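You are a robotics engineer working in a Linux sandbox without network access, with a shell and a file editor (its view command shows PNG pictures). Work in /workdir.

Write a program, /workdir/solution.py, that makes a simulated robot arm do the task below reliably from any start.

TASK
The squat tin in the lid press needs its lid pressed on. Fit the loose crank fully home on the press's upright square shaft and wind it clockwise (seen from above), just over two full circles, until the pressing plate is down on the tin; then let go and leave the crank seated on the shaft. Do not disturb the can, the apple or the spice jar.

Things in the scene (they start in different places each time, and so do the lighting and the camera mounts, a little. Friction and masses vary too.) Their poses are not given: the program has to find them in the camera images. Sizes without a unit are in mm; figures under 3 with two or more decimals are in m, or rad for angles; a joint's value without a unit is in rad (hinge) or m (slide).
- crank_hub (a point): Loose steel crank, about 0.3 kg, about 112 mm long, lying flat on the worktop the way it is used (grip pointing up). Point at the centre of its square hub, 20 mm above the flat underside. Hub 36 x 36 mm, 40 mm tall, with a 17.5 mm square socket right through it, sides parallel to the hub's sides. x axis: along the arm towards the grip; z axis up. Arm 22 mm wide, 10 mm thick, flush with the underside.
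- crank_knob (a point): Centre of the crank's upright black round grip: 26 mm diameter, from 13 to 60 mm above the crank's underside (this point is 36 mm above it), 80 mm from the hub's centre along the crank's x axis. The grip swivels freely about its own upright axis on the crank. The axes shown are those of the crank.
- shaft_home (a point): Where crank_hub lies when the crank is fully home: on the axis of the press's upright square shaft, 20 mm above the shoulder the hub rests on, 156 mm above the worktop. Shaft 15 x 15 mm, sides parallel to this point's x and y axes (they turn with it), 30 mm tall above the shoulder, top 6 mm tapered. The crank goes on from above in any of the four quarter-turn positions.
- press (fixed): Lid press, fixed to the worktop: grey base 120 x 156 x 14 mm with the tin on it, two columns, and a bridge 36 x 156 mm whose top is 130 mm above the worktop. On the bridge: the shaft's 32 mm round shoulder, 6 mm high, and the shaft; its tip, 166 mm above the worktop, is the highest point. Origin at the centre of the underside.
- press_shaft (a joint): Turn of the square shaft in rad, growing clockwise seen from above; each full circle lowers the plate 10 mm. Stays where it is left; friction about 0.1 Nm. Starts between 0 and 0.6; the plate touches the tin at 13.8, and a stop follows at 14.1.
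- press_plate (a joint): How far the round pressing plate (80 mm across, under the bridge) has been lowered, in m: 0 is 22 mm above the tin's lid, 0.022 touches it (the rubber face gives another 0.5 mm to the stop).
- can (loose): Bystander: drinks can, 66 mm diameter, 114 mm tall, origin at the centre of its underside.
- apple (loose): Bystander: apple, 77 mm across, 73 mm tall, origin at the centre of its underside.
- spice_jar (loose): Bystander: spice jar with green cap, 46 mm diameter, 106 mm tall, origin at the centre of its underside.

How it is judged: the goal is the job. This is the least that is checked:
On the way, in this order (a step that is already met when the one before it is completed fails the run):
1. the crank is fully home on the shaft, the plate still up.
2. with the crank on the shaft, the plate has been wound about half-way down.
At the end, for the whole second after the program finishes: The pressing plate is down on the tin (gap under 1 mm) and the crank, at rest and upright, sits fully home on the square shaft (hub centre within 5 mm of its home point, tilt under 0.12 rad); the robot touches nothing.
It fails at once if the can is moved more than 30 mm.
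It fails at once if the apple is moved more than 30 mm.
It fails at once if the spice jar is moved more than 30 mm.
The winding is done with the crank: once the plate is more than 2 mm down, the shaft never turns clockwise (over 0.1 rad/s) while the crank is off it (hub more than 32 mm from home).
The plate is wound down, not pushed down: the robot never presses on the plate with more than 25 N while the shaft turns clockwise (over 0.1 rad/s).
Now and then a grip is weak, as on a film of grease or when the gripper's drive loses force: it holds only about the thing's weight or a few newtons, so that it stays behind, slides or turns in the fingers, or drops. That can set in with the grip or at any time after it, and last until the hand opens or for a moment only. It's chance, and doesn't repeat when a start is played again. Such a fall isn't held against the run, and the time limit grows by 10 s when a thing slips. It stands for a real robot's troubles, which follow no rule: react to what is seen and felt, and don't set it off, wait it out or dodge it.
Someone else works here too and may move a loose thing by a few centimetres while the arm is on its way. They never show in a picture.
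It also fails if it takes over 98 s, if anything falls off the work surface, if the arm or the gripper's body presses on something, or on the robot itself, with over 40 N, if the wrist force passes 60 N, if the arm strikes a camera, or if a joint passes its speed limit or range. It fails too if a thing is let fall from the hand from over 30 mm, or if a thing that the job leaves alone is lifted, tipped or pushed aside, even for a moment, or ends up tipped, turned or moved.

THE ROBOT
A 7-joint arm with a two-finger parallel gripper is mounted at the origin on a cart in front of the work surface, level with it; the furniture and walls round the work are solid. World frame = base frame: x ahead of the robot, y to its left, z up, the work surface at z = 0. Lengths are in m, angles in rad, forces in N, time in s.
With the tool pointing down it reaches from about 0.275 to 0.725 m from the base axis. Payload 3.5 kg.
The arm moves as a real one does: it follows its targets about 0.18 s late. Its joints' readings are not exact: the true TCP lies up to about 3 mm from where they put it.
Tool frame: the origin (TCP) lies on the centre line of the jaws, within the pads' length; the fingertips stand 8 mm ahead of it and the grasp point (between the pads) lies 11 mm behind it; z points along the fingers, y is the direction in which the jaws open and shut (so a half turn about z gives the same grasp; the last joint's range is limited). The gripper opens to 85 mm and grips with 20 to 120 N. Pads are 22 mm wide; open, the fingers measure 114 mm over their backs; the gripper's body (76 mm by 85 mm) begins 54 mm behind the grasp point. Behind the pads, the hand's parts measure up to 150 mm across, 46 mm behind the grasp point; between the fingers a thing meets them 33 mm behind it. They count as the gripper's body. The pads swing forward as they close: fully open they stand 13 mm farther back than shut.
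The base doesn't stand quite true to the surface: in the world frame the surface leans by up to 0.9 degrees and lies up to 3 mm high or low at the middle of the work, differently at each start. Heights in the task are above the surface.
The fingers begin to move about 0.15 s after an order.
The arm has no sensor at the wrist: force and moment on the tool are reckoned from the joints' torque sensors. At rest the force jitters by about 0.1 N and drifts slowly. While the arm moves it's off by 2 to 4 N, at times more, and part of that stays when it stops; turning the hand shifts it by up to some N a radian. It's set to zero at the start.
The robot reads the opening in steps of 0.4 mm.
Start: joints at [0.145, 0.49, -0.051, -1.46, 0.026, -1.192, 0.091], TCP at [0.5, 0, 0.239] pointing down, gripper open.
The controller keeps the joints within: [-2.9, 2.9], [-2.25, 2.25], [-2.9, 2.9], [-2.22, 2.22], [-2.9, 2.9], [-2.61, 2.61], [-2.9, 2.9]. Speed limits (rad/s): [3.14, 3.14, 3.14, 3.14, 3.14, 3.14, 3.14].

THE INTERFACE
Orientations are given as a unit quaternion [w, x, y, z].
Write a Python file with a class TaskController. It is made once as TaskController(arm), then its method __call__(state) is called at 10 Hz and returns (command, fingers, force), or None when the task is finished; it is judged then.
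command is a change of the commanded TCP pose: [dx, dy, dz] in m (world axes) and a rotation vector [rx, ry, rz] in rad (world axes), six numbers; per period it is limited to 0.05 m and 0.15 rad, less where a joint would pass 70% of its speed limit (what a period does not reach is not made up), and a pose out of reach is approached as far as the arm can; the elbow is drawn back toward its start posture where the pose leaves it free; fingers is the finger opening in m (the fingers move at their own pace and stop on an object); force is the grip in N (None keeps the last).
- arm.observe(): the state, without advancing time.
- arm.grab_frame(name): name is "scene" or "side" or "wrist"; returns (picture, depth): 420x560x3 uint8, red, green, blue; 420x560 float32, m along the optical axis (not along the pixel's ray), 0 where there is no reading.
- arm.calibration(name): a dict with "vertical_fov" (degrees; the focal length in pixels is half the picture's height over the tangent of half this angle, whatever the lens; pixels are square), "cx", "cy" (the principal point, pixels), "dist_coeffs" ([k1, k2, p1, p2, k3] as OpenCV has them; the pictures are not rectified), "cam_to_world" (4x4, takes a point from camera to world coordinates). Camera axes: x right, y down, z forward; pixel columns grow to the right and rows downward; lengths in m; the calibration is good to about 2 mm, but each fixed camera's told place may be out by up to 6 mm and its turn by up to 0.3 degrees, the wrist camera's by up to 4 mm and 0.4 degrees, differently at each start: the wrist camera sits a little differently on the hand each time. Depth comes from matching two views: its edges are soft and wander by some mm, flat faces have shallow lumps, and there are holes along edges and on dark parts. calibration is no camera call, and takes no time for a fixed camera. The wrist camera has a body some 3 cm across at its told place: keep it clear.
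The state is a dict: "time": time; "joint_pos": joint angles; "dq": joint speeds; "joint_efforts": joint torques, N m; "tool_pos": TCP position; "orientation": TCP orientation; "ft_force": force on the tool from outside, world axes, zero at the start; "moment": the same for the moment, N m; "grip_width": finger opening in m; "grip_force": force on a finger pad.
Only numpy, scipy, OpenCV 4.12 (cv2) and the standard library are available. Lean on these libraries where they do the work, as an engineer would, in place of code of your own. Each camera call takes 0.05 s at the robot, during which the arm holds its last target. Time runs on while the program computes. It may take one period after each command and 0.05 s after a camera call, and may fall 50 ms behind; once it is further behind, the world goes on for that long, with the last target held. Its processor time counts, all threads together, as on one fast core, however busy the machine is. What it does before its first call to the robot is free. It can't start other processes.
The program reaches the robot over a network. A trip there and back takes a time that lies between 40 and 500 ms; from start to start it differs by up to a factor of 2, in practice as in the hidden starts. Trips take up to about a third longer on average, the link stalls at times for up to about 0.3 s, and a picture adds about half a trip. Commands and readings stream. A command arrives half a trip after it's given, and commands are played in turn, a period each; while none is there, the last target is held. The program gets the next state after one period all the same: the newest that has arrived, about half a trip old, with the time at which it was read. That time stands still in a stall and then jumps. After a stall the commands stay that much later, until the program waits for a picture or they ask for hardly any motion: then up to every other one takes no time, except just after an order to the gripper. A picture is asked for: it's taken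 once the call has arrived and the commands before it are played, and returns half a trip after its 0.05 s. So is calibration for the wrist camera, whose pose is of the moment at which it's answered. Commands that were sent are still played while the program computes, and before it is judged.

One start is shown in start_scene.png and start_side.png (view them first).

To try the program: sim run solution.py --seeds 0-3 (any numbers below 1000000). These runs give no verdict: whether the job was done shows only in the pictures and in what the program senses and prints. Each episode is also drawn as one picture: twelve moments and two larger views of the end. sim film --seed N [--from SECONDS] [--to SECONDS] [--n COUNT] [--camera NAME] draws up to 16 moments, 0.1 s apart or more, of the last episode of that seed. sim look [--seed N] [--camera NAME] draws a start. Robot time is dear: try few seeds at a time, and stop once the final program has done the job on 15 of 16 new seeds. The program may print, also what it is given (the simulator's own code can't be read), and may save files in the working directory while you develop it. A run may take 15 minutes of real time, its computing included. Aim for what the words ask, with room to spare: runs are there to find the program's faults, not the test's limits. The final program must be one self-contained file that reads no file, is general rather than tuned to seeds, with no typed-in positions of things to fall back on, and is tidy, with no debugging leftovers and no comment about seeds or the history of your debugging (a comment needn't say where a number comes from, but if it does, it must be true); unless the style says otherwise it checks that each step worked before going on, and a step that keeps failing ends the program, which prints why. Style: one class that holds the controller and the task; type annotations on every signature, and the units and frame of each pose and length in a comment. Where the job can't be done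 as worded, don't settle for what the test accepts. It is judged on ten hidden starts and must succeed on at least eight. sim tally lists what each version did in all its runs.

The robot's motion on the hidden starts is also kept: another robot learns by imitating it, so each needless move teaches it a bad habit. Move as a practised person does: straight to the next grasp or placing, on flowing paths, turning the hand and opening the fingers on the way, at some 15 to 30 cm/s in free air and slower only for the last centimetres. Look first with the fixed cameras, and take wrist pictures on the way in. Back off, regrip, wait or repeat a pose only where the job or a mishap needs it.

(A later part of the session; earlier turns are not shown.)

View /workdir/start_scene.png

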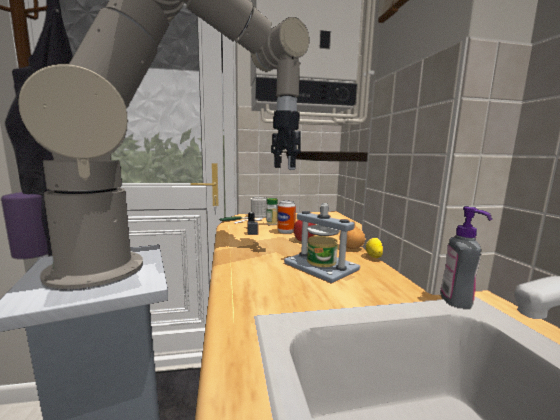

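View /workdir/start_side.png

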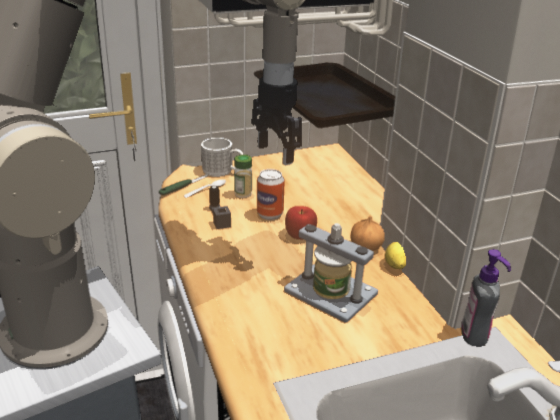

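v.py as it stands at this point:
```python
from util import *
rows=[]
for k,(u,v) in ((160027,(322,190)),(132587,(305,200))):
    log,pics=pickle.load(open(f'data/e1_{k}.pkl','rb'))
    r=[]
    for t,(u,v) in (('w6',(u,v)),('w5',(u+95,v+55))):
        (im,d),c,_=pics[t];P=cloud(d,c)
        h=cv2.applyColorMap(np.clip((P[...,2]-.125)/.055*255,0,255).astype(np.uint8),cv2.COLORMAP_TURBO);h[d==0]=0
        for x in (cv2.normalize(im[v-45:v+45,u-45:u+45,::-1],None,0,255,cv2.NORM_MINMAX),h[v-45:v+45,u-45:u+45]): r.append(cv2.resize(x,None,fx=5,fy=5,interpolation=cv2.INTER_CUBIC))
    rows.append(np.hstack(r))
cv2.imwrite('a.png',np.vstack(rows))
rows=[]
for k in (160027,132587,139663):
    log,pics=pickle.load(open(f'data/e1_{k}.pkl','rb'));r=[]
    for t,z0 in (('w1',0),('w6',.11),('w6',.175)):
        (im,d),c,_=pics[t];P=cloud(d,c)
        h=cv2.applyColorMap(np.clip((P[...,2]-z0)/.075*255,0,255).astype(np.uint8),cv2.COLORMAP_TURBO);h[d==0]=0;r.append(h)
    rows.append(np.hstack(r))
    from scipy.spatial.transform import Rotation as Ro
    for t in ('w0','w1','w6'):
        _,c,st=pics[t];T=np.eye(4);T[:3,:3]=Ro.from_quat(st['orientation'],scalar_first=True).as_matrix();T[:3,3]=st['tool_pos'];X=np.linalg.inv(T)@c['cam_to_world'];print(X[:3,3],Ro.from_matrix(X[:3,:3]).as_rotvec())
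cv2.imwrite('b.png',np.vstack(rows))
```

```bash
cd /workdir; cat > solution.py <<'E'
"""Fit the loose crank on the lid press's shaft and wind the plate down on the tin.

Units are m, rad, s and N throughout. A pose is a 4x4 matrix. Poses and points are in the
world (robot base) frame unless a comment names one of these frames:
  tool    origin at the TCP, z along the fingers, y across the jaws, wrist camera on the +x side
  crank   origin at the centre of the hub's underside, x towards the knob, z up
  press   origin at the centre of its underside, x along the bridge, z up
  shaft   the press frame, turned with the shaft
A yaw or heading is the direction of a frame's x axis, anticlockwise seen from above.
"""
from itertools import product
from types import SimpleNamespace
from typing import Any, Callable, Generator, Optional, Sequence

import cv2
import numpy as np
from numpy.typing import ArrayLike
from scipy.spatial import KDTree
from scipy.spatial.transform import Rotation

Array = np.ndarray
Order = tuple[Array, float, float]
Steps = Generator[Order, None, Any]
Guard = Optional[Callable[[], bool]]
Model = SimpleNamespace  # see TaskController._model
View = SimpleNamespace  # see TaskController._view

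UP = np.array([0.0, 0.0, 1.0])

# The crank (m, crank frame).
HUB_WIDTH = 0.036
HUB_TOP = 0.040
SOCKET_WIDTH = 0.0175
KNOB_REACH = 0.080
KNOB_WIDTH = 0.026
KNOB_TOP = 0.060

# The press (m, press frame) and its shaft's clockwise turn (rad).
BRIDGE_TOP = 0.130
SHOULDER_TOP = 0.136
SHAFT_TIP = 0.166
SHAFT_WIDTH = 0.015
TAPER_LENGTH = 0.006
MEAN_START_TURN = 0.3
TOUCH_TURN = 13.8
GOAL_TURN = 13.95  # midway between touching the tin and the stop
SOCKET_PLAY = np.arcsin(SOCKET_WIDTH / SHAFT_WIDTH / np.sqrt(2)) - np.pi / 4

# The robot: its first commanded TCP position (m, world), and the hand as spheres
# (x, y, z, radius in m, tool frame): camera, body, wrist and both fingers' links.
START_TCP = np.array([0.5, 0.0, 0.239])
HAND_SPHERES = np.array(
    [(0.084, -0.021, -0.135, 0.020), (0, 0, -0.095, 0.043), (0, 0, -0.135, 0.043), (0, 0, -0.2, 0.045)]
    + [(0, side * y, z, 0.017) for side in (-1, 1)
       for y, z in ((0.030, -0.012), (0.046, -0.048), (0.052, -0.090))])
WRIST_RANGE = 2.55  # usable hand yaw either side of the arm's bearing
CLEARANCE = 0.015  # m wanted between the hand and its surroundings

# TCP heights above the crank's underside (m), finger openings (m) and grip forces (N).
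HUB_GRIP_HEIGHT = 0.024
KNOB_GRIP_HEIGHT = 0.036
HOVER_HEIGHT = 0.078
OPENING = 0.056
HUB_FORCE = 80.0
KNOB_FORCE = 40.0

PERIOD = 0.1  # s
FREE_SPEED = 0.28  # m/s
NEAR_SPEED = 0.10  # m/s
WIND_SPEED = 0.15  # m/s
ACCELERATION = 0.7  # m/s^2
TURN_SPEED = 1.1  # rad/s
ATTEMPTS = 4


class TaskController:
    """Runs the job as a generator that yields one order to the robot per period."""

    def __init__(self, arm: Any) -> None:
        self.arm = arm
        self.state: dict[str, Any] = {}
        self.target = self._hand_down(START_TCP, 0.0)  # commanded TCP pose, world
        self.fingers = OPENING  # m
        self.force = HUB_FORCE  # N

        self.crank_model = self._model([
            self._prism(self._rectangle(HUB_WIDTH, HUB_WIDTH), 0.0, HUB_TOP, hole=SOCKET_WIDTH),
            self._prism(self._rectangle(0.064, 0.022), 0.0, 0.010, x=0.048),
            self._prism(self._circle(KNOB_WIDTH), 0.013, 0.056, x=KNOB_REACH),
            self._prism(self._circle(KNOB_WIDTH), 0.056, KNOB_TOP, x=KNOB_REACH, taper=0.75)])
        shoulder = self._prism(self._circle(0.032), BRIDGE_TOP, SHOULDER_TOP)
        square = self._rectangle(SHAFT_WIDTH, SHAFT_WIDTH)
        self.bridge_model = self._model([
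            self._prism(self._rectangle(0.156, 0.036), BRIDGE_TOP - 0.012, BRIDGE_TOP), shoulder])
        self.shaft_model = self._model([
            shoulder,
            self._prism(square, SHOULDER_TOP, SHAFT_TIP - TAPER_LENGTH, step=0.0015),
            self._prism(square, SHAFT_TIP - TAPER_LENGTH, SHAFT_TIP, taper=0.63, step=0.0015)])

        self.lenses: dict[str, SimpleNamespace] = {}
        self.worktop = np.eye(4)  # a frame on the worktop with z along its normal, world
        self.press = np.eye(4)  # press pose, world
        self.crank = np.eye(4)  # crank pose as last seen, world
        self.surroundings = np.empty((0, 3))  # points on whatever stands round the press, world
        self.heading = 0.0  # the seated crank's heading, counted on through full circles
        self.zero_heading = 0.0  # that heading with the play taken up and the shaft's turn at 0
        self.job = self._run()

    def __call__(self, state: dict[str, Any]) -> Optional[Order]:
        self.state = state
        try:
            return next(self.job, None)
        except RuntimeError as reason:
            print(f"Stopped: {reason}")
            return None

    # ------------------------------------------------------------------ the task

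    def _run(self) -> Steps:
        """The whole job."""
        self._find_press()
        for _ in range(ATTEMPTS):
            yield from self._grip_hub()
            if self._holding(HUB_WIDTH) and (yield from self._fit_crank()):
                break
            print("The crank is not on the shaft: fetching it again.")
            yield from self._let_go()
        else:
            raise RuntimeError("the crank could not be fitted on the shaft.")
        for _ in range(ATTEMPTS):
            yield from self._grip_knob()
            if self._holding(KNOB_WIDTH):
                yield from self._wind()
            yield from self._let_go()
            yield from self._rise(self._seat()[2] + KNOB_TOP + 0.05)
            if not (yield from self._check_seated()):
                raise RuntimeError("the crank is no longer home on the shaft.")
            turn = self.zero_heading - self.heading
            if turn >= TOUCH_TURN:
                print(f"Done: the crank is home and the shaft stands at {turn:.2f} rad.")
                return
            print(f"The shaft stands at only {turn:.2f} rad: taking the knob again.")
        raise RuntimeError("the plate could not be wound down.")

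    def _grip_hub(self) -> Steps:
        """Find the crank, look again from just above it in case it was moved, and grip its hub."""
        view = yield from self._find_crank()
        obstacles = self._round_crank(view)
        for _ in range(ATTEMPTS):
            hover = self._raised(self._hub_grip(obstacles), HOVER_HEIGHT - HUB_GRIP_HEIGHT)
            yield from self._move([self._raised(hover, 0.05), hover])
            view = yield from self._wrist_view()
            if self._see_loose_crank(view):
                break
            view = yield from self._find_crank()
            obstacles = self._round_crank(view)
        else:
            raise RuntimeError("the crank could not be made out from close by.")
        grip = self._hub_grip(np.vstack([obstacles, self._round_crank(view)]))
        yield from self._move([self._raised(grip, HOVER_HEIGHT - HUB_GRIP_HEIGHT - 0.005), grip],
                              NEAR_SPEED, self._force_guard(20.0), rounding=0.010)
        yield from self._close(HUB_FORCE)

    def _fit_crank(self) -> Steps:
        """Carry the crank to the shaft, slide it on and let go. Returns whether it is home."""
        held = np.linalg.inv(self.target) @ self.crank  # crank pose, tool frame
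        home = self._home_pose(MEAN_START_TURN, held)
        lookout = self._lookout(home, held)
        path = [self._raised(self.target, lookout[2, 3] - self.target[2, 3]), lookout]
        for _ in range(ATTEMPTS):
            if not (yield from self._move(path, guard=lambda: not self._holding(HUB_WIDTH), rounding=0.12)):
                return False
            view = yield from self._wrist_view()
            held = self._see_held_crank(view, held)
            if held is None:
                return False
            turn = self._see_shaft(view)
            home = self._home_pose(MEAN_START_TURN if turn is None else turn, held)
            if turn is None:
                path = [self._lookout(home, held)]
            elif (yield from self._slide_on(home @ np.linalg.inv(held))):
                self.heading = self._yaw(home)
                self.zero_heading = self.heading + turn - SOCKET_PLAY
                yield from self._let_go()
                return (yield from self._check_seated())
            else:
                print("The hub caught on the shaft: lining it up again.")
                lookout = self._lookout(home, held)
                path = [self._raised(self.target, lookout[2, 3] - self.target[2, 3]), lookout]
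        raise RuntimeError("the hub would not go on the shaft.")

    def _slide_on(self, seated: Array) -> Steps:
        """Lower the hand to the TCP pose `seated`, slowly over the taper. Returns False if it jams."""
        tip = SHAFT_TIP - SHOULDER_TOP  # m above the seat, as are the heights below
        heights = (tip + 0.010, tip - 0.003, tip - TAPER_LENGTH - 0.008, 0.002, -0.0005)
        speeds = (NEAR_SPEED, 0.04, 0.014, 0.05, 0.015)
        if (yield from self._move([self._raised(seated, height) for height in heights], speeds,
                                  self._force_guard(14.0), rounding=0.007)):
            yield from self._settle()
        return self.state["tool_pos"][2] - seated[2, 3] < 0.005

    def _grip_knob(self) -> Steps:
        """Hop over to the seated crank's knob, with the hand turned so that it can go right round."""
        knob = self._transform(self.crank, [KNOB_REACH, 0.0, KNOB_GRIP_HEIGHT])
        circle = [self._knob_at(heading) for heading in np.arange(0.0, 2 * np.pi, np.pi / 8)]
        yaws = self._yaw(self.target) + np.arange(-np.pi, np.pi, np.pi / 12)
        best = self._easiest([[self._hand_down(point, yaw) for point in circle] for yaw in yaws],
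                             self.surroundings)
        grip = self._hand_down(knob, yaws[best])
        above = self._raised(grip, HOVER_HEIGHT - KNOB_GRIP_HEIGHT + 0.004)
        clear = self._raised(self.target, max(above[2, 3] - self.target[2, 3], 0.0))
        yield from self._move([clear, above, grip], (FREE_SPEED, FREE_SPEED, NEAR_SPEED),
                              self._force_guard(20.0), rounding=0.018)
        yield from self._close(KNOB_FORCE)

    def _wind(self) -> Steps:
        """Lead the knob clockwise to the goal, giving way to steady forces; stop if it slips or jams."""
        start = self.heading
        goal = self.zero_heading - GOAL_TURN
        rest_force = self.state["ft_force"].copy()
        offset = self.target[:3, 3] - self._knob_at(start)  # m, world: the loose crank droops
        give = np.zeros(3)  # m, world: shift of the circle's centre
        heading, speed = start, 0.0
        while heading > goal:
            load = self.state["ft_force"] - rest_force
            if not self._holding(KNOB_WIDTH) or np.linalg.norm(load) > 30.0:
                return
            self._track_heading(self.state["tool_pos"])
            give += 2e-5 * (load - np.clip(load, -4.0, 4.0))
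            braking = np.sqrt(0.4 * ACCELERATION * (heading - goal) * KNOB_REACH)
            speed = min(speed + 0.4 * ACCELERATION * PERIOD, WIND_SPEED, braking)
            heading = max(heading - speed * PERIOD / KNOB_REACH, goal)
            pose = self.target.copy()
            pose[:3, 3] = self._knob_at(heading) + give + offset * np.exp(3.0 * (heading - start))
            yield self._order(pose)
        yield from self._settle()
        self._track_heading(self.state["tool_pos"])

    def _check_seated(self) -> Steps:
        """Look at the crank on the shaft and note its heading. Returns whether it is fully home."""
        view = yield from self._wrist_view()
        if not self._see_crank_on_shaft(view):
            overhead = self._hand_down(self._seat() + 0.13 * UP, self._yaw(self.target))
            yield from self._move([self._raised(self.target, overhead[2, 3] - self.target[2, 3]), overhead])
            view = yield from self._wrist_view()
            if not self._see_crank_on_shaft(view):
                return False
        self._track_heading(self._seat() + self.crank[:3, 0])
        centre = self._transform(np.linalg.inv(self.press) @ self.crank, UP * HUB_TOP / 2)  # press frame
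        return np.linalg.norm(centre - UP * (SHOULDER_TOP + HUB_TOP / 2)) < 0.004

    def _track_heading(self, point: Array) -> None:
        """Count the crank's heading on to the direction from the shaft to `point` (world)."""
        dx, dy, _ = point - self._seat()
        self.heading += self._wrap(np.arctan2(dy, dx) - self.heading)

    # ------------------------------------------------------------------ choosing poses (all world)

    def _seat(self) -> Array:
        """The centre of the shoulder's top."""
        return self._transform(self.press, SHOULDER_TOP * UP)

    def _knob_at(self, heading: float) -> Array:
        """The TCP position that holds the knob of the level, seated crank at `heading`."""
        local = [KNOB_REACH * np.cos(heading), KNOB_REACH * np.sin(heading), KNOB_GRIP_HEIGHT]
        return self._seat() + self.worktop[:3, :3] @ local

    def _hub_grip(self, obstacles: Array) -> Array:
        """The TCP pose for the hub. The jaws close along the arm, so its weight cannot twist it."""
        point = self._transform(self.crank, HUB_GRIP_HEIGHT * UP)
        grips = [self._hand_down(point, self._yaw(self.crank) + turn) for turn in (-np.pi / 2, np.pi / 2)]
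        return grips[self._easiest([[grip] for grip in grips], obstacles, 0.004)]

    def _home_pose(self, turn: float, held: Array) -> Array:
        """The handiest of the crank's four seated poses; `held` is its pose in the tool frame."""
        homes = [self.press @ self._pose(SHOULDER_TOP * UP, (k * np.pi / 2 - turn) * UP) for k in range(4)]
        return homes[self._easiest([[home @ np.linalg.inv(held)] for home in homes], self.surroundings)]

    def _lookout(self, home: Array, held: Array) -> Array:
        """The TCP pose just short of the shaft from which the camera sees it past the held hub."""
        above = self._raised(home @ np.linalg.inv(held), SHAFT_TIP - SHOULDER_TOP + 0.022)
        return above @ self._pose([-0.030, 0.0, 0.0])

    def _easiest(self, options: Sequence[Sequence[Array]], obstacles: Array, room: float = CLEARANCE) -> int:
        """Index of the set of TCP poses that needs least turning and keeps `room` (m) from `obstacles`."""
        tree = KDTree(obstacles)
        twist_now = self._twist(self.target)
        costs = []
        for poses in options:
            centres = np.array([self._transform(pose, HAND_SPHERES[:, :3]) for pose in poses])
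            gap = (tree.query(centres, distance_upper_bound=0.08)[0] - HAND_SPHERES[:, 3]).min()
            twists = np.array([self._twist(pose) for pose in poses])
            turn = self._wrap(self._yaw(poses[0]) - self._yaw(self.target))
            turn += 2 * np.pi * round((twists[0] - twist_now - turn) / (2 * np.pi))
            costs.append(abs(turn) + 500.0 * max(room - gap, 0.0) + 100.0 * (np.abs(twists).max() > WRIST_RANGE))
        return int(np.argmin(costs))

    def _twist(self, pose: Array) -> float:
        """The yaw of a TCP pose relative to the arm's bearing, which the last joint has to supply."""
        return self._wrap(self._yaw(pose) - np.arctan2(pose[1, 3], pose[0, 3]))

    # ------------------------------------------------------------------ moving

    def _order(self, pose: Array) -> Order:
        """The order that takes the commanded TCP pose to `pose` (world)."""
        turn = Rotation.from_matrix(pose[:3, :3] @ self.target[:3, :3].T).as_rotvec()
        command = np.concatenate([pose[:3, 3] - self.target[:3, 3], turn])
        self.target = pose
        return command, self.fingers, self.force

    def _move(self, poses: Sequence[Array], speeds: ArrayLike = FREE_SPEED, guard: Guard = None,
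              rounding: float = 0.04) -> Steps:
        """Flow through TCP poses (world) at each leg's speed (m/s), cutting corners by `rounding` (m).

        If `guard` fires, the target is drawn back to where the arm is and False is returned.
        """
        for pose in self._trajectory([self.target, *poses], speeds, rounding):
            if guard is not None and guard():
                return False
            yield self._order(pose)
        return True

    def _trajectory(self, poses: Sequence[Array], speeds: ArrayLike, rounding: float) -> list[Array]:
        """One TCP pose (world) per period along the rounded path through `poses`."""
        # A knot is position, yaw (unwrapped within the last joint's range) and tilt (tool frame).
        knots = []
        for pose in poses:
            yaw = self._twist(pose) + np.arctan2(pose[1, 3], pose[0, 3])
            tilt = Rotation.from_matrix(self._hand_down(UP, yaw)[:3, :3].T @ pose[:3, :3]).as_rotvec()
            knots.append(np.r_[pose[:3, 3], yaw, tilt])
        legs = np.diff(knots, axis=0)
        speeds = np.broadcast_to(speeds, len(legs))
        cuts = np.minimum(rounding / (np.linalg.norm(legs[:, :3], axis=1) + 1e-9), 0.5)[:, None] * legs
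        u = np.linspace(0.0, 1.0, 31)[1:, None]
        path, limits = [knots[0][None]], [[0.0]]
        for i, corner in enumerate(knots[1:]):
            last = i == len(legs) - 1
            entry = corner if last else corner - cuts[i]
            path.append((1 - u) * path[-1][-1] + u * entry)
            limits.append(np.full(len(u), speeds[i]))
            if not last:
                path.append((1 - u) ** 2 * entry + 2 * u * (1 - u) * corner + u ** 2 * (corner + cuts[i + 1]))
                limits.append(np.where(u[:, 0] < 0.5, speeds[i], speeds[i + 1]))
        path, limits = np.vstack(path), np.concatenate(limits)

        steps = np.diff(path, axis=0)
        lengths = np.maximum(np.linalg.norm(steps[:, :3], axis=1),
                             np.linalg.norm(steps[:, 3:], axis=1) * limits[1:] / TURN_SPEED)
        limits[-1] = 0.0
        along = 2 * ACCELERATION * np.r_[0.0, np.cumsum(lengths)]
        pace = np.sqrt((limits ** 2 + np.abs(along[:, None] - along)).min(axis=1))
        times = np.r_[0.0, np.cumsum(2 * lengths / (pace[1:] + pace[:-1] + 1e-9))]
        ticks = np.linspace(0.0, times[-1], int(np.ceil(times[-1] / PERIOD)) + 1)[1:]
        samples = np.column_stack([np.interp(ticks, times, column) for column in path.T])
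        return [self._hand_down(s[:3], s[3]) @ self._pose(turn=s[4:]) for s in samples]

    def _rise(self, height: float) -> Steps:
        """Go straight up until the TCP is at least at `height` (m, world)."""
        if self.target[2, 3] < height:
            yield from self._move([self._raised(self.target, height - self.target[2, 3])])

    def _settle(self, within: float = 0.002) -> Steps:
        """Let the lagging arm come `within` (m) of its target, or as near as it gets."""
        for _ in range(9):
            error = np.linalg.inv(self.target) @ self._tool_pose(self.state)  # tool frame
            if np.linalg.norm(error[:3, 3]) < within and abs(self._yaw(error)) < 10 * within:
                return
            yield self._order(self.target)

    def _close(self, force: float) -> Steps:
        """Shut the fingers with `force` (N) as the arm arrives, and wait until they bear."""
        yield from self._settle(0.010)
        self.fingers, self.force = 0.0, force
        for _ in range(12):
            yield self._order(self.target)
            if self.state["grip_force"] > 0.5 * force:
                return

    def _let_go(self) -> Steps:
        """Open the fingers and wait until they are clear."""
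        self.fingers = OPENING
        for _ in range(20):
            if self.state["grip_width"] > HUB_WIDTH + 0.004:
                return
            yield self._order(self.target)
        raise RuntimeError("the fingers do not open.")

    def _holding(self, width: float) -> bool:
        """Whether the fingers have stopped on something about `width` (m) thick."""
        return abs(self.state["grip_width"] - width) < 0.006

    def _force_guard(self, limit: float) -> Guard:
        """A test for the force on the tool changing by over `limit` (N) from now."""
        rest_force = self.state["ft_force"].copy()
        return lambda: bool(np.linalg.norm(self.state["ft_force"] - rest_force) > limit)

    # ------------------------------------------------------------------ finding things

    def _find_press(self) -> None:
        """Place the press roughly, and note what stands round it, with a fixed camera."""
        for name in ("side", "scene"):
            view = self._view(name)
            self.worktop = self._fit_worktop(view)
            self.press, score = self._search_worktop(view, self.bridge_model, np.eye(4), [0.035, 0.0, BRIDGE_TOP])
            if score > 0.3:
                local = self._transform(np.linalg.inv(self.press), view.points)  # press frame
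                distance = np.hypot(local[:, 0], local[:, 1])
                hand = np.linalg.norm(view.points[:, :2] - START_TCP[:2], axis=1) < 0.12
                arm = hand | (np.abs(view.points[:, 1]) < 0.12) & (view.points[:, 0] < START_TCP[0])
                self.surroundings = self._solid(view.points[(distance > 0.1) & (distance < 0.3) & ~arm
                                                            & (local[:, 2] > 0.1) & (local[:, 2] < 0.45)], 0.012)
                return
        raise RuntimeError("the press is not to be seen.")

    def _find_crank(self) -> Steps:
        """Place the loose crank from an overview. Returns the view in which it was seen."""
        yield from self._rise(START_TCP[2] - 0.001)
        for name in ("wrist", "side", "scene"):
            view = self._view(name)
            worktop = self._fit_worktop(view)
            self.press = worktop @ np.linalg.inv(self.worktop) @ self.press
            self.worktop = worktop
            if self._see_loose_crank(view):
                return view
        raise RuntimeError("the crank is not to be seen.")

    def _see_loose_crank(self, view: View) -> bool:
        """Update the crank's pose if `view` shows it on the worktop."""
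        pose, score = self._search_worktop(view, self.crank_model, np.eye(4), [-0.013, 0.0, HUB_TOP])
        if score < 0.45:
            return False
        self.crank, _ = self._refine(view, self.crank_model, pose, upright=True)
        return True

    def _see_held_crank(self, view: View, expected: Array) -> Optional[Array]:
        """The crank's pose in the tool frame, searched round the `expected` one; None if it is gone."""
        slides = np.arange(-0.012, 0.0121, 0.003)
        shifts = np.array(list(product(slides, (-0.003, 0.0, 0.003), slides + 0.006, np.arange(-0.4, 0.41, 0.1))))
        guesses = view.tool @ self._pose(shifts[:, :3], shifts[:, 3:] * [0.0, 1.0, 0.0]) @ expected
        pose, _ = self._best_guess(view, self.crank_model, guesses)
        pose, _ = self._refine(view, self.crank_model, pose)
        _, score = self._best_guess(view, self.crank_model, pose[None])
        return np.linalg.inv(view.tool) @ pose if score > 0.4 else None

    def _see_crank_on_shaft(self, view: View) -> bool:
        """Update the crank's pose if `view` shows it on the shaft, at whatever height."""
        grid = np.array(list(product(np.arange(0.001, 0.032, 0.005), np.arange(0.0, 2 * np.pi, 0.04), (0.0, 0.08))))
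        guesses = (self.press @ self._pose((SHOULDER_TOP + grid[:, :1]) * UP, grid[:, 1:2] * UP)
                   @ self._pose(turn=grid[:, 2:] * [0.0, 1.0, 0.0]))
        pose, _ = self._best_guess(view, self.crank_model, guesses)
        pose, _ = self._refine(view, self.crank_model, pose)
        if self._best_guess(view, self.crank_model, pose[None])[1] < 0.4:
            return False
        self.crank = pose
        return True

    def _see_shaft(self, view: View) -> Optional[float]:
        """Update the press's pose from close by. Returns the shaft's turn (rad), or None if it is hidden."""
        span = np.arange(-0.018, 0.0181, 0.003)
        grid = np.array(list(product(span, span, (-0.004, 0.0, 0.004), np.arange(-0.15, 0.151, 0.05))))
        guesses = self.press @ self._pose(grid[:, :3], grid[:, 3:] * UP)
        pose, score = self._best_guess(view, self.bridge_model, guesses)
        if score < 0.25:
            raise RuntimeError("the press is not where the fixed camera showed it.")
        self.press, _ = self._refine(view, self.bridge_model, pose, upright=True)
        fits = [self._refine(view, self.shaft_model, self.press @ self._pose(turn=-turn * UP), True, (5, 4, 3, 2, 2))
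                for turn in (0.0, 0.2, 0.4, 0.6)]
        shaft, support = max(fits, key=lambda fit: fit[1])
        if support < 0.35:
            return None
        self.press[:3, 3] = shaft[:3, 3]
        return -self._yaw(np.linalg.inv(self.press) @ shaft)

    def _round_crank(self, view: View) -> Array:
        """Points (world) on the things that stand near the crank."""
        local = self._transform(np.linalg.inv(self.crank), view.points)  # crank frame
        height = self._transform(np.linalg.inv(self.worktop), view.points)[:, 2]
        near = (height > KNOB_TOP + 0.006) & (height < SHAFT_TIP) & (np.linalg.norm(local, axis=1) < 0.22)
        return self._solid(view.points[near], 0.006)

    @staticmethod
    def _solid(points: Array, radius: float) -> Array:
        """`points` without the strays that depth edges leave: those with few others within `radius` (m)."""
        return points[KDTree(points).query(points, k=[8], distance_upper_bound=radius)[0][:, 0] < radius]

    def _fit_worktop(self, view: View) -> Array:
        """A frame (world) on the worktop as `view` shows it, with z along the normal."""
        reach = np.hypot(view.points[:, 0], view.points[:, 1])
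        points = view.points[(np.abs(view.points[:, 2]) < 0.025) & (reach > 0.3) & (reach < 0.75)][::3]
        if len(points) < 100:
            raise RuntimeError("the worktop is not to be seen.")
        terms = np.c_[points[:, :2], np.ones(len(points))]
        error = np.abs(points[:, 2] - np.median(points[:, 2]))
        for _ in range(5):
            flat = error <= 2.5 * np.median(error)
            plane = np.linalg.lstsq(terms[flat], points[flat, 2], rcond=None)[0]
            error = np.abs(terms @ plane - points[:, 2])
        return self._pose(plane[2] * UP, [plane[1], -plane[0], 0.0])

    def _search_worktop(self, view: View, model: Model, rest: Array, anchor: ArrayLike) -> tuple[Array, float]:
        """Best pose (world) and score of `model` anywhere within reach on the worktop.

        `rest` is how it lies on the plane z = 0; `anchor` is a point on its top (model frame).
        """
        top = self._transform(rest, anchor)
        local = self._transform(np.linalg.inv(self.worktop), view.points)  # worktop frame
        reach = np.hypot(local[:, 0], local[:, 1])
        level = (np.abs(local[:, 2] - top[2]) < 0.007) & (local[:, 0] > 0.2) & (reach < 0.75)
        spots = np.unique(np.round(local[level, :2] / 0.008), axis=0) * 0.008
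        if not len(spots):
            return rest, 0.0
        places = self._pose(np.c_[spots, np.zeros(len(spots))])
        turns = self._pose(turn=np.arange(0.0, 2 * np.pi, np.pi / 16)[:, None] * UP)
        lying = self._pose([-top[0], -top[1], 0.0]) @ rest
        guesses = ((self.worktop @ places)[:, None] @ (turns @ lying)).reshape(-1, 4, 4)
        pose, score = self._best_guess(view, model, guesses, 30)
        grid = np.array(list(product(range(-3, 4), repeat=3)), float)
        for step in (0.003, 0.001):
            nudges = self._pose(step * grid * [1.0, 1.0, 0.0], 15 * step * grid * UP)
            pose, score = self._best_guess(view, model, pose @ np.linalg.inv(rest) @ nudges @ rest, 200)
        return pose, score

    # ------------------------------------------------------------------ matching models to pictures

    def _wrist_view(self) -> Steps:
        """Take a wrist picture once the arm has arrived."""
        yield from self._settle(0.003)
        return self._view("wrist")

    def _view(self, name: str) -> View:
        """A picture with its depth (m), camera and TCP poses (world) and a thinned point cloud (world)."""
        if name not in self.lenses:
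            self.lenses[name] = self._lens(name)
        lens = self.lenses[name]
        picture, depth = self.arm.grab_frame(name)
        self.state = self.arm.observe()
        tool = self._tool_pose(self.state)
        camera = tool @ lens.mount if name == "wrist" else lens.mount
        thinned = depth[::3, ::3].reshape(-1, 1)
        points = self._transform(camera, (lens.rays * thinned)[thinned[:, 0] > 0])
        in_hand = self._transform(np.linalg.inv(tool), points)  # tool frame
        own = (np.abs(in_hand[:, 0] + 0.015) < 0.04) & (np.abs(in_hand[:, 1]) < 0.09) & (in_hand[:, 2] < 0.02)
        colour = cv2.GaussianBlur(np.sqrt(picture.astype(np.float32) * 255), (0, 0), 0.7)
        return View(lens=lens, colour=colour, depth=depth, camera=camera, tool=tool, points=points[~own],
                    tolerance=0.005 if name == "wrist" else 0.020)

    def _lens(self, name: str) -> SimpleNamespace:
        """A camera's optics and its mount: a pose in the tool frame for the wrist, else in the world."""
        told = self.arm.calibration(name)
        mount = np.array(told["cam_to_world"])
        if name == "wrist":
            mount = np.linalg.inv(self._tool_pose(self.arm.observe())) @ mount
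        focal = 210 / np.tan(np.radians(told["vertical_fov"]) / 2)  # pixels
        matrix = np.array([[focal, 0.0, told["cx"]], [0.0, focal, told["cy"]], [0.0, 0.0, 1.0]])
        distortion = np.array(told["dist_coeffs"], float)
        pixels = np.stack(np.meshgrid(np.arange(0.0, 560, 3), np.arange(0.0, 420, 3)), -1).reshape(-1, 1, 2)
        rays = cv2.undistortPoints(pixels, matrix, distortion)[:, 0]
        return SimpleNamespace(mount=mount, focal=focal, centre=matrix[:2, 2], distortion=distortion,
                               rays=np.c_[rays, np.ones(len(rays))])

    @staticmethod
    def _project(view: View, points: Array) -> Array:
        """Pixels of `points` (m, camera frame). Unlike cv2.projectPoints this builds no Jacobian."""
        k1, k2, p1, p2, k3 = view.lens.distortion
        depth = np.maximum(points[..., 2], 1e-3)
        x, y = points[..., 0] / depth, points[..., 1] / depth
        r2 = np.minimum(x * x + y * y, 2.0)
        gain = 1 + r2 * (k1 + r2 * (k2 + r2 * k3)) + 2 * (p1 * y + p2 * x)
        return np.stack([x * gain + p2 * r2, y * gain + p1 * r2], -1) * view.lens.focal + view.lens.centre

    @staticmethod
    def _depth_at(view: View, pixels: Array) -> Array:
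        """Measured depth (m) at `pixels`; 0 in holes and outside the picture."""
        index = np.clip(np.rint(pixels).astype(int) + 1, 0, [561, 421])
        return np.pad(view.depth, 1)[index[..., 1], index[..., 0]]

    def _best_guess(self, view: View, model: Model, poses: Array, samples: int = 60) -> tuple[Array, float]:
        """Of `poses` (world), the one whose upper faces match the depth best, and its score (1 at most)."""
        tops = model.faces[model.normals @ poses[len(poses) // 2][2, :3] > 0.75]
        tops = tops[np.random.default_rng(0).permutation(len(tops))[:samples]]
        seen_from = np.linalg.inv(view.camera) @ poses  # camera frame
        points = tops @ seen_from[:, :3, :3].transpose(0, 2, 1) + seen_from[:, None, :3, 3]
        measured = self._depth_at(view, self._project(view, points))
        error = (measured - points[..., 2]) / view.tolerance
        # Seeing through the model counts against it; a hole or something in front counts for nothing.
        scores = np.maximum(1 - error ** 2, np.where(error > 0, -0.5, 0.0)).mean(axis=1)
        return poses[np.argmax(scores)].copy(), float(scores.max())

    def _refine(self, view: View, model: Model, pose: Array, upright: bool = False,
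                windows: Sequence[int] = (10, 8, 6, 4, 3, 2, 2)) -> tuple[Array, float]:
        """Fit `pose` (world) to depth and picture edges, searching ever narrower `windows` (pixels).

        With `upright` its tilt is kept. Returns the pose and the share of the edges that were found.
        """
        free = [0, 1, 2, 5] if upright else list(range(6))
        damping = np.diag(np.array([100.0, 100.0, 100.0, 10.0, 10.0, 10.0])[free])
        support = 0.0
        for window in windows:
            seen_from = np.linalg.inv(view.camera) @ pose  # camera frame
            face_rows = self._face_rows(view, model, seen_from, window)
            edge_rows, support = self._edge_rows(view, model, seen_from, window)
            rows = np.vstack([face_rows, edge_rows])
            step = np.zeros(6)
            step[free] = np.linalg.lstsq(np.vstack([rows[:, free], damping]),
                                         np.r_[rows[:, 6], np.zeros(len(free))], rcond=None)[0]
            pose = pose @ self._pose(step[:3], step[3:])
        return pose, support

    def _face_rows(self, view: View, model: Model, seen_from: Array, window: int) -> Array:
        """Equations that draw the faces of `model`, posed in the camera frame, to the measured depth."""
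        eye = np.linalg.inv(seen_from)[:3, 3]  # model frame
        rays = model.faces - eye
        facing = np.einsum("ij,ij->i", rays, model.normals)
        visible = (facing < -0.3 * np.linalg.norm(rays, axis=1)) & self._in_sight(model, eye, model.faces)
        points = self._transform(seen_from, model.faces[visible])
        measured = self._depth_at(view, self._project(view, points))
        error = (measured / points[:, 2] - 1) * facing[visible]  # m along the normal
        weight = np.maximum(1 - (error / (0.001 + 0.0005 * window)) ** 2, 0.0) / 0.001
        return self._rows(model.faces[visible], model.normals[visible], error, weight)

    def _edge_rows(self, view: View, model: Model, seen_from: Array, window: int) -> tuple[Array, float]:
        """Equations that draw the edges of `model`, posed in the camera frame, to those of the picture."""
        eye = np.linalg.inv(seen_from)[:3, 3]  # model frame
        front = np.einsum("ik,ijk->ij", model.edges - eye, model.flanks) < 0
        sharp = np.einsum("ij,ij->i", model.flanks[:, 0], model.flanks[:, 1]) < 0.5
        drawn = (front[:, 0] != front[:, 1]) | (sharp & front[:, 0])
        drawn[drawn] = self._in_sight(model, eye, model.edges[drawn])
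        edges, tangents = model.edges[drawn], model.tangents[drawn]
        normals = self._unit(np.cross(tangents, edges - eye))

        points = self._transform(seen_from, edges)
        pixels = self._project(view, points)
        along = self._unit(self._project(view, self._transform(seen_from, edges + 1e-4 * tangents)) - pixels)
        across = along[:, ::-1] * [1.0, -1.0]
        moved = self._project(view, self._transform(seen_from, edges + 1e-4 * normals)) - pixels
        scale = np.einsum("ij,ij->i", moved, across) / 1e-4  # pixels per m along the normal

        offsets = np.arange(-window - 1.0, window + 1.1, 0.5)
        strips = (pixels[:, None, None] + offsets[:, None, None] * across[:, None, None]
                  + np.array([[-2.0], [0.0], [2.0]]) * along[:, None, None]).astype(np.float32)
        colours = cv2.remap(view.colour, strips.reshape(len(edges), -1, 2), None, cv2.INTER_LINEAR,
                            borderMode=cv2.BORDER_REPLICATE).reshape(len(edges), -1, 3, 3).mean(axis=2)
        contrast = np.linalg.norm(colours[:, 4:] - colours[:, :-4], axis=2)
        offsets = offsets[2:-2]
        peak = (contrast[:, 1:-1] >= contrast[:, 2:]) & (contrast[:, 1:-1] >= contrast[:, :-2])
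        strength = np.where(peak, contrast[:, 1:-1], 0.0)
        best = np.argmax(np.sqrt(strength) * np.exp(-0.5 * (offsets[1:-1] / window) ** 2), axis=1)
        shift, strength = offsets[1:-1][best], strength[np.arange(len(best)), best]

        measured = self._depth_at(view, pixels)
        hidden = (measured > 0) & (measured < points[:, 2] - 0.010)
        inside = np.all((pixels > 3) & (pixels < [556, 416]), axis=1)
        trust = np.clip((strength - 4.0) / 8.0, 0.0, 1.0) * (inside & ~hidden)
        weight = trust * (1 - (shift / (window + 0.5)) ** 2) * np.abs(scale)
        return self._rows(edges, normals, shift / scale, weight), float(np.mean(trust * (np.abs(shift) <= 1.0)))

    @staticmethod
    def _rows(points: Array, normals: Array, error: Array, weight: Array) -> Array:
        """Weighted rows [shift, turn | error] asking `points` to move `error` (m) along `normals`."""
        return np.c_[normals, np.cross(points, normals), error] * weight[:, None]

    @staticmethod
    def _in_sight(model: Model, eye: Array, points: Array) -> Array:
        """Which `points` the model itself does not hide from `eye` (both m, model frame)."""
        clear = np.ones(len(points), bool)
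        for planes in model.solids:
            rate = (points - eye) @ planes[:, :3].T + 1e-12
            crossing = (planes[:, 3] - 1e-4 - planes[:, :3] @ eye) / rate
            enter = np.where(rate < 0, crossing, 0.0).max(axis=1)
            leave = np.where(rate > 0, crossing, 1.0).min(axis=1)
            clear &= enter >= leave
        return clear

    # ------------------------------------------------------------------ shapes (m, the thing's own frame)

    @staticmethod
    def _model(parts: Sequence[Model]) -> Model:
        """Convex parts joined: their planes, points on their faces and points on their edges."""
        model = Model(solids=[part.planes for part in parts],
                      **{key: np.concatenate([getattr(part, key) for part in parts])
                         for key in ("faces", "normals", "edges", "tangents", "flanks")})
        outside = model.faces + 0.0035 * model.normals
        exposed = np.all([(outside @ planes[:, :3].T > planes[:, 3]).any(axis=1) for planes in model.solids], axis=0)
        model.faces, model.normals = model.faces[exposed], model.normals[exposed]
        return model

    def _prism(self, outline: Array, bottom: float, top: float, x: float = 0.0, taper: float = 1.0,
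               hole: float = 0.0, step: float = 0.003) -> Model:
        """An upright convex part centred at `x`, sampled every `step`, its top scaled by `taper`.

        A square `hole` that wide is left out of the top face.
        """
        count = len(outline)
        low = np.c_[outline + [x, 0.0], np.full(count, bottom)]
        high = np.c_[outline * taper + [x, 0.0], np.full(count, top)]
        sides = self._unit(np.cross(np.roll(low, -1, axis=0) - low, high - low))
        planes = np.vstack([np.c_[sides, np.einsum("ij,ij->i", sides, low)], [*UP, top], [*-UP, -bottom]])

        def between(a: Array, b: Array) -> Array:
            number = max(round(float(np.linalg.norm(b - a)) / step), 1)
            return a + (np.arange(number)[:, None] + 0.5) / number * (b - a)

        faces, edges = [], []
        for i, j in zip(range(count), np.roll(range(count), -1)):
            for a, b, flank in ((low[i], low[j], -UP), (high[i], high[j], UP), (low[j], high[j], sides[j])):
                edges += [(point, self._unit(b - a), sides[i], flank) for point in between(a, b)]
            for share in between(low[i], low[j]):
                summit = np.r_[(share[:2] - [x, 0.0]) * taper + [x, 0.0], top]
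                faces += [(point, sides[i]) for point in between(share, summit)[1:-1:2]]
        half_x, half_y = outline.max(axis=0) * taper
        for start in between(np.array([x - half_x, -half_y, top]), np.array([x + half_x, -half_y, top])):
            faces += [(point, UP) for point in between(start, start + [0.0, 2 * half_y, 0.0])
                      if np.all(sides @ point < planes[:count, 3]) and np.abs(point[:2]).max() >= hole / 2]
        faces, edges = np.array(faces), np.array(edges)
        return Model(planes=planes, faces=faces[:, 0], normals=faces[:, 1],
                     edges=edges[:, 0], tangents=edges[:, 1], flanks=edges[:, 2:])

    @staticmethod
    def _rectangle(length: float, width: float) -> Array:
        """An anticlockwise outline, `length` along x."""
        return np.array([[1, -1], [1, 1], [-1, 1], [-1, -1]]) * [length / 2, width / 2]

    @staticmethod
    def _circle(diameter: float) -> Array:
        """An anticlockwise round outline."""
        angles = np.linspace(0.0, 2 * np.pi, 28, endpoint=False)
        return np.c_[np.cos(angles), np.sin(angles)] * diameter / 2

    # ------------------------------------------------------------------ geometry

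    @staticmethod
    def _pose(shift: ArrayLike = (0.0, 0.0, 0.0), turn: ArrayLike = (0.0, 0.0, 0.0)) -> Array:
        """The pose, or stack of poses, with origin `shift` (m) and rotation vector `turn` (rad)."""
        shift, turn = np.broadcast_arrays(shift, turn)
        pose = np.tile(np.eye(4), (*shift.shape[:-1], 1, 1))
        pose[..., :3, :3] = Rotation.from_rotvec(np.array(turn, float)).as_matrix()
        pose[..., :3, 3] = shift
        return pose

    def _hand_down(self, point: Array, yaw: float) -> Array:
        """The TCP pose at `point` (world) with the fingers pointing down."""
        return self._pose(point, yaw * UP) @ np.diag([1.0, -1.0, -1.0, 1.0])

    def _tool_pose(self, state: dict[str, Any]) -> Array:
        """The measured TCP pose (world)."""
        return self._pose(state["tool_pos"], Rotation.from_quat(np.roll(state["orientation"], -1)).as_rotvec())

    def _raised(self, pose: Array, height: float) -> Array:
        """`pose` (world) lifted by `height` (m) along the worktop's normal."""
        return self._pose(height * self.worktop[:3, 2]) @ pose

    @staticmethod
    def _transform(pose: Array, points: ArrayLike) -> Array:
        """`points` (m) taken from the frame that `pose` describes to the frame it is given in."""
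        return np.asarray(points) @ pose[:3, :3].T + pose[:3, 3]

    @staticmethod
    def _yaw(pose: Array) -> float:
        """The heading of a pose's x axis."""
        return float(np.arctan2(pose[1, 0], pose[0, 0]))

    @staticmethod
    def _wrap(angle: float) -> float:
        """`angle` brought into [-pi, pi)."""
        return (angle + np.pi) % (2 * np.pi) - np.pi

    @staticmethod
    def _unit(vectors: Array) -> Array:
        """`vectors` scaled to length 1."""
        return vectors / (np.linalg.norm(vectors, axis=-1, keepdims=True) + 1e-12)
E
cat > off.py <<'E'
import pickle,time,cv2,numpy as np
from solution import *
np.set_printoptions(precision=1,suppress=True,linewidth=200)
class Arm:
    def calibration(s,n): return s.cur[1]
    def grab_frame(s,n): return s.cur[0]
    def observe(s): return s.cur[2]
def draw(c,v,items,im):
    im=cv2.resize((255*(im[...,::-1]/255)**.7).astype(np.uint8),None,fx=2,fy=2,interpolation=cv2.INTER_CUBIC)
    for m,p in items:
        sf=np.linalg.inv(v.camera)@p;eye=np.linalg.inv(sf)[:3,3]
        fr=np.einsum("ik,ijk->ij",m.edges-eye,m.flanks)<0;sh=np.einsum("ij,ij->i",m.flanks[:,0],m.flanks[:,1])<.5
        e=m.edges[((fr[:,0]!=fr[:,1])|(sh&fr[:,0]))&c._in_sight(m,eye,m.edges)]
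        for q in c._project(v,c._transform(sf,e)): cv2.circle(im,tuple(int(round(x*2+.5)) for x in q),1,(0,0,255),-1)
    return im
def f(p): return f"{p[:3,3]*1e3} {Rotation.from_matrix(p[:3,:3]).as_euler('ZYX',degrees=True)}"
if __name__=='__main__':
  rows=[]
  for k in (160027,132587,139663):
    log,pics=pickle.load(open(f'data/e1_{k}.pkl','rb'));a=Arm();c=TaskController(a);r=[]
    t=time.process_time()
    def T():
        global t; d=time.process_time()-t;t=time.process_time();return '%.3fs'%d
    a.cur=pics['side'];c._find_press();print('press',f(c.press),len(c.surroundings),T())
    a.cur=pics['w0'];list(c._find_crank());print('w0',f(c.crank),T())
    for n in('w1','w2'):
        a.cur=pics[n];v=c._view('wrist');print(n,c._see_loose_crank(v),f(c.crank),c._best_guess(v,c.crank_model,c.crank[None])[1],T())
        if n=='w1': r.append(draw(c,v,[(c.crank_model,c.crank)],a.cur[0][0])[140:,200:900])
    held=np.linalg.inv(v.tool)@c.crank;p0=c.press.copy()
    for n in('w3','w4','w5','w6','w7'):
        T();a.cur=pics[n];v=c._view('wrist');h=c._see_held_crank(v,held);print(n,'held',f(h),c._best_guess(v,c.crank_model,(v.tool@h)[None])[1],T())
        if n>'w4':
            c.press=p0.copy();tu=c._see_shaft(v);print('   shaft',tu,f(c.press),T(),c._refine(v,c.shaft_model,c.press@c._pose(turn=-(tu or 0)*UP),True,(2,))[1])
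        if n=='w6': r.append(draw(c,v,[(c.crank_model,v.tool@h),(c.bridge_model,c.press),(c.shaft_model,c.press@c._pose(turn=-(tu or 0)*UP))],a.cur[0][0])[140:,60:1000])
    rows.append(np.hstack(r))
  cv2.imwrite('a.png',np.vstack(rows[:2]))
E
OMP_NUM_THREADS=1 OPENBLAS_NUM_THREADS=1 python3 off.py
```

View /workdir/a.png

```text
press [ 504.6 -234.2   -3.2] [64.1 -0.5  0.1] 1870 0.027s
w0 [470.4 121.9   5.9] [119.   -0.8  -0.3] 0.040s
w1 True [472.7 119.4   5.6] [118.5  -0.8  -0.3] 0.767606907187119 0.033s
w2 False [472.7 119.4   5.6] [118.5  -0.8  -0.3] 0.6788326247443153 0.025s
w3 held [-0.4  0.9 25.2] [ -88.1    0.8 -179.5] 0.6851884068339672 0.029s
w4 held [-0.5  0.1 24.9] [ -89.7    0.6 -178.5] 0.6629555471198398 0.027s
w5 held [ 1.1  0.2 25.1] [-89.    0.5 177.9] 0.6563871743645486 0.027s
   shaft None [ 517.  -221.     2.9] [62.6 -0.7  0.5] 0.063s 0.1361609846353531
w6 held [-0.2  0.2 24.9] [ -89.7    0.4 -179.3] 0.6813993206713812 0.032s
   shaft 0.5060795034768057 [ 508.5 -236.4    2.7] [62.5 -0.7  0.5] 0.068s 0.6903985142707825
w7 held [-0.2  0.2 25. ] [ -88.3    0.5 -179. ] 0.7200377369723678 0.032s
   shaft None [ 509.3 -236.6    3.8] [62.2 -0.7  0.5] 0.068s 0.11085958033800125
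press [ 497.8 -165.4   -1.1] [117.7  -0.1   0.7] 1235 0.022s
w0 [441.5 157.7   3.3] [119.5  -0.5   0.7] 0.038s
w1 True [442.  155.9   2.5] [119.1  -0.5   0.7] 0.7570374589591088 0.034s
w2 False [442.  155.9   2.5] [119.1  -0.5   0.7] 0.6940259701152569 0.021s
w3 held [-4.2 -3.5 31.6] [ -89.8    0.3 -178.8] 0.7208297650693056 0.031s
w4 held [-4.1 -3.4 31.6] [ -90.1    0.1 -178.7] 0.6769011286818152 0.031s
w5 held [-2.  -3.7 31.9] [-90.    0.3 178.7] 0.6983560014145339 0.030s
   shaft 0.19021887765422277 [ 502.4 -151.9    1.9] [116.   -0.5   0.7] 0.063s 0.8723866939544678
w6 held [-4.3 -3.5 31.6] [ -89.5    0.3 -178.3] 0.6955991533119332 0.031s
   shaft 0.1932588588139633 [ 502.6 -151.6    2. ] [116.2  -0.5   0.7] 0.058s 0.8370553851127625
w7 held [-4.  -3.3 31.5] [ -90.2   -0.1 -178.7] 0.7443065360827223 0.028s
   shaft None [ 502.9 -151.     3.2] [116.   -0.5   0.7] 0.056s 0.14118342101573944
press [ 495.3 -231.1   -0.9] [-116.     0.9    0.2] 1800 0.021s
w0 [459.6  57.1   1.4] [93.7 -0.5 -0.2] 0.039s
w1 True [476.3  48.1   0.9] [93.5 -0.5 -0.2] 0.7314926441119812 0.033s
w2 True [477.8  48.5   1.5] [94.  -0.5 -0.2] 0.7634311768300225 0.040s
w3 held [18.4  4.4 25.4] [-90.9   0.6 179.2] 0.6561587320094093 0.029s
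w4 held [17.6  5.4 25.6] [ -90.2    0.6 -179.4] 0.5359155241532042 0.029s
w5 held [17.4  3.4 25.5] [ -90.7    0.6 -176.6] 0.6480201360638712 0.030s
   shaft 0.399376415364837 [ 489.6 -234.2   -0.8] [-112.8    0.5   -0.1] 0.063s 0.7304947972297668
w6 held [16.8  3.3 25.3] [ -89.9    0.5 -176.8] 0.6019296670457084 0.032s
   shaft None [ 490.2 -235.3   -1.3] [-113.6    0.5   -0.1] 0.064s 0.15423524379730225
w7 held [16.9  3.  25.4] [ -89.9    0.6 -177.3] 0.6296191372858042 0.033s
   shaft None [ 489.7 -234.7   -1.4] [-113.3    0.5   -0.1] 0.063s 0.016333244740962982
```

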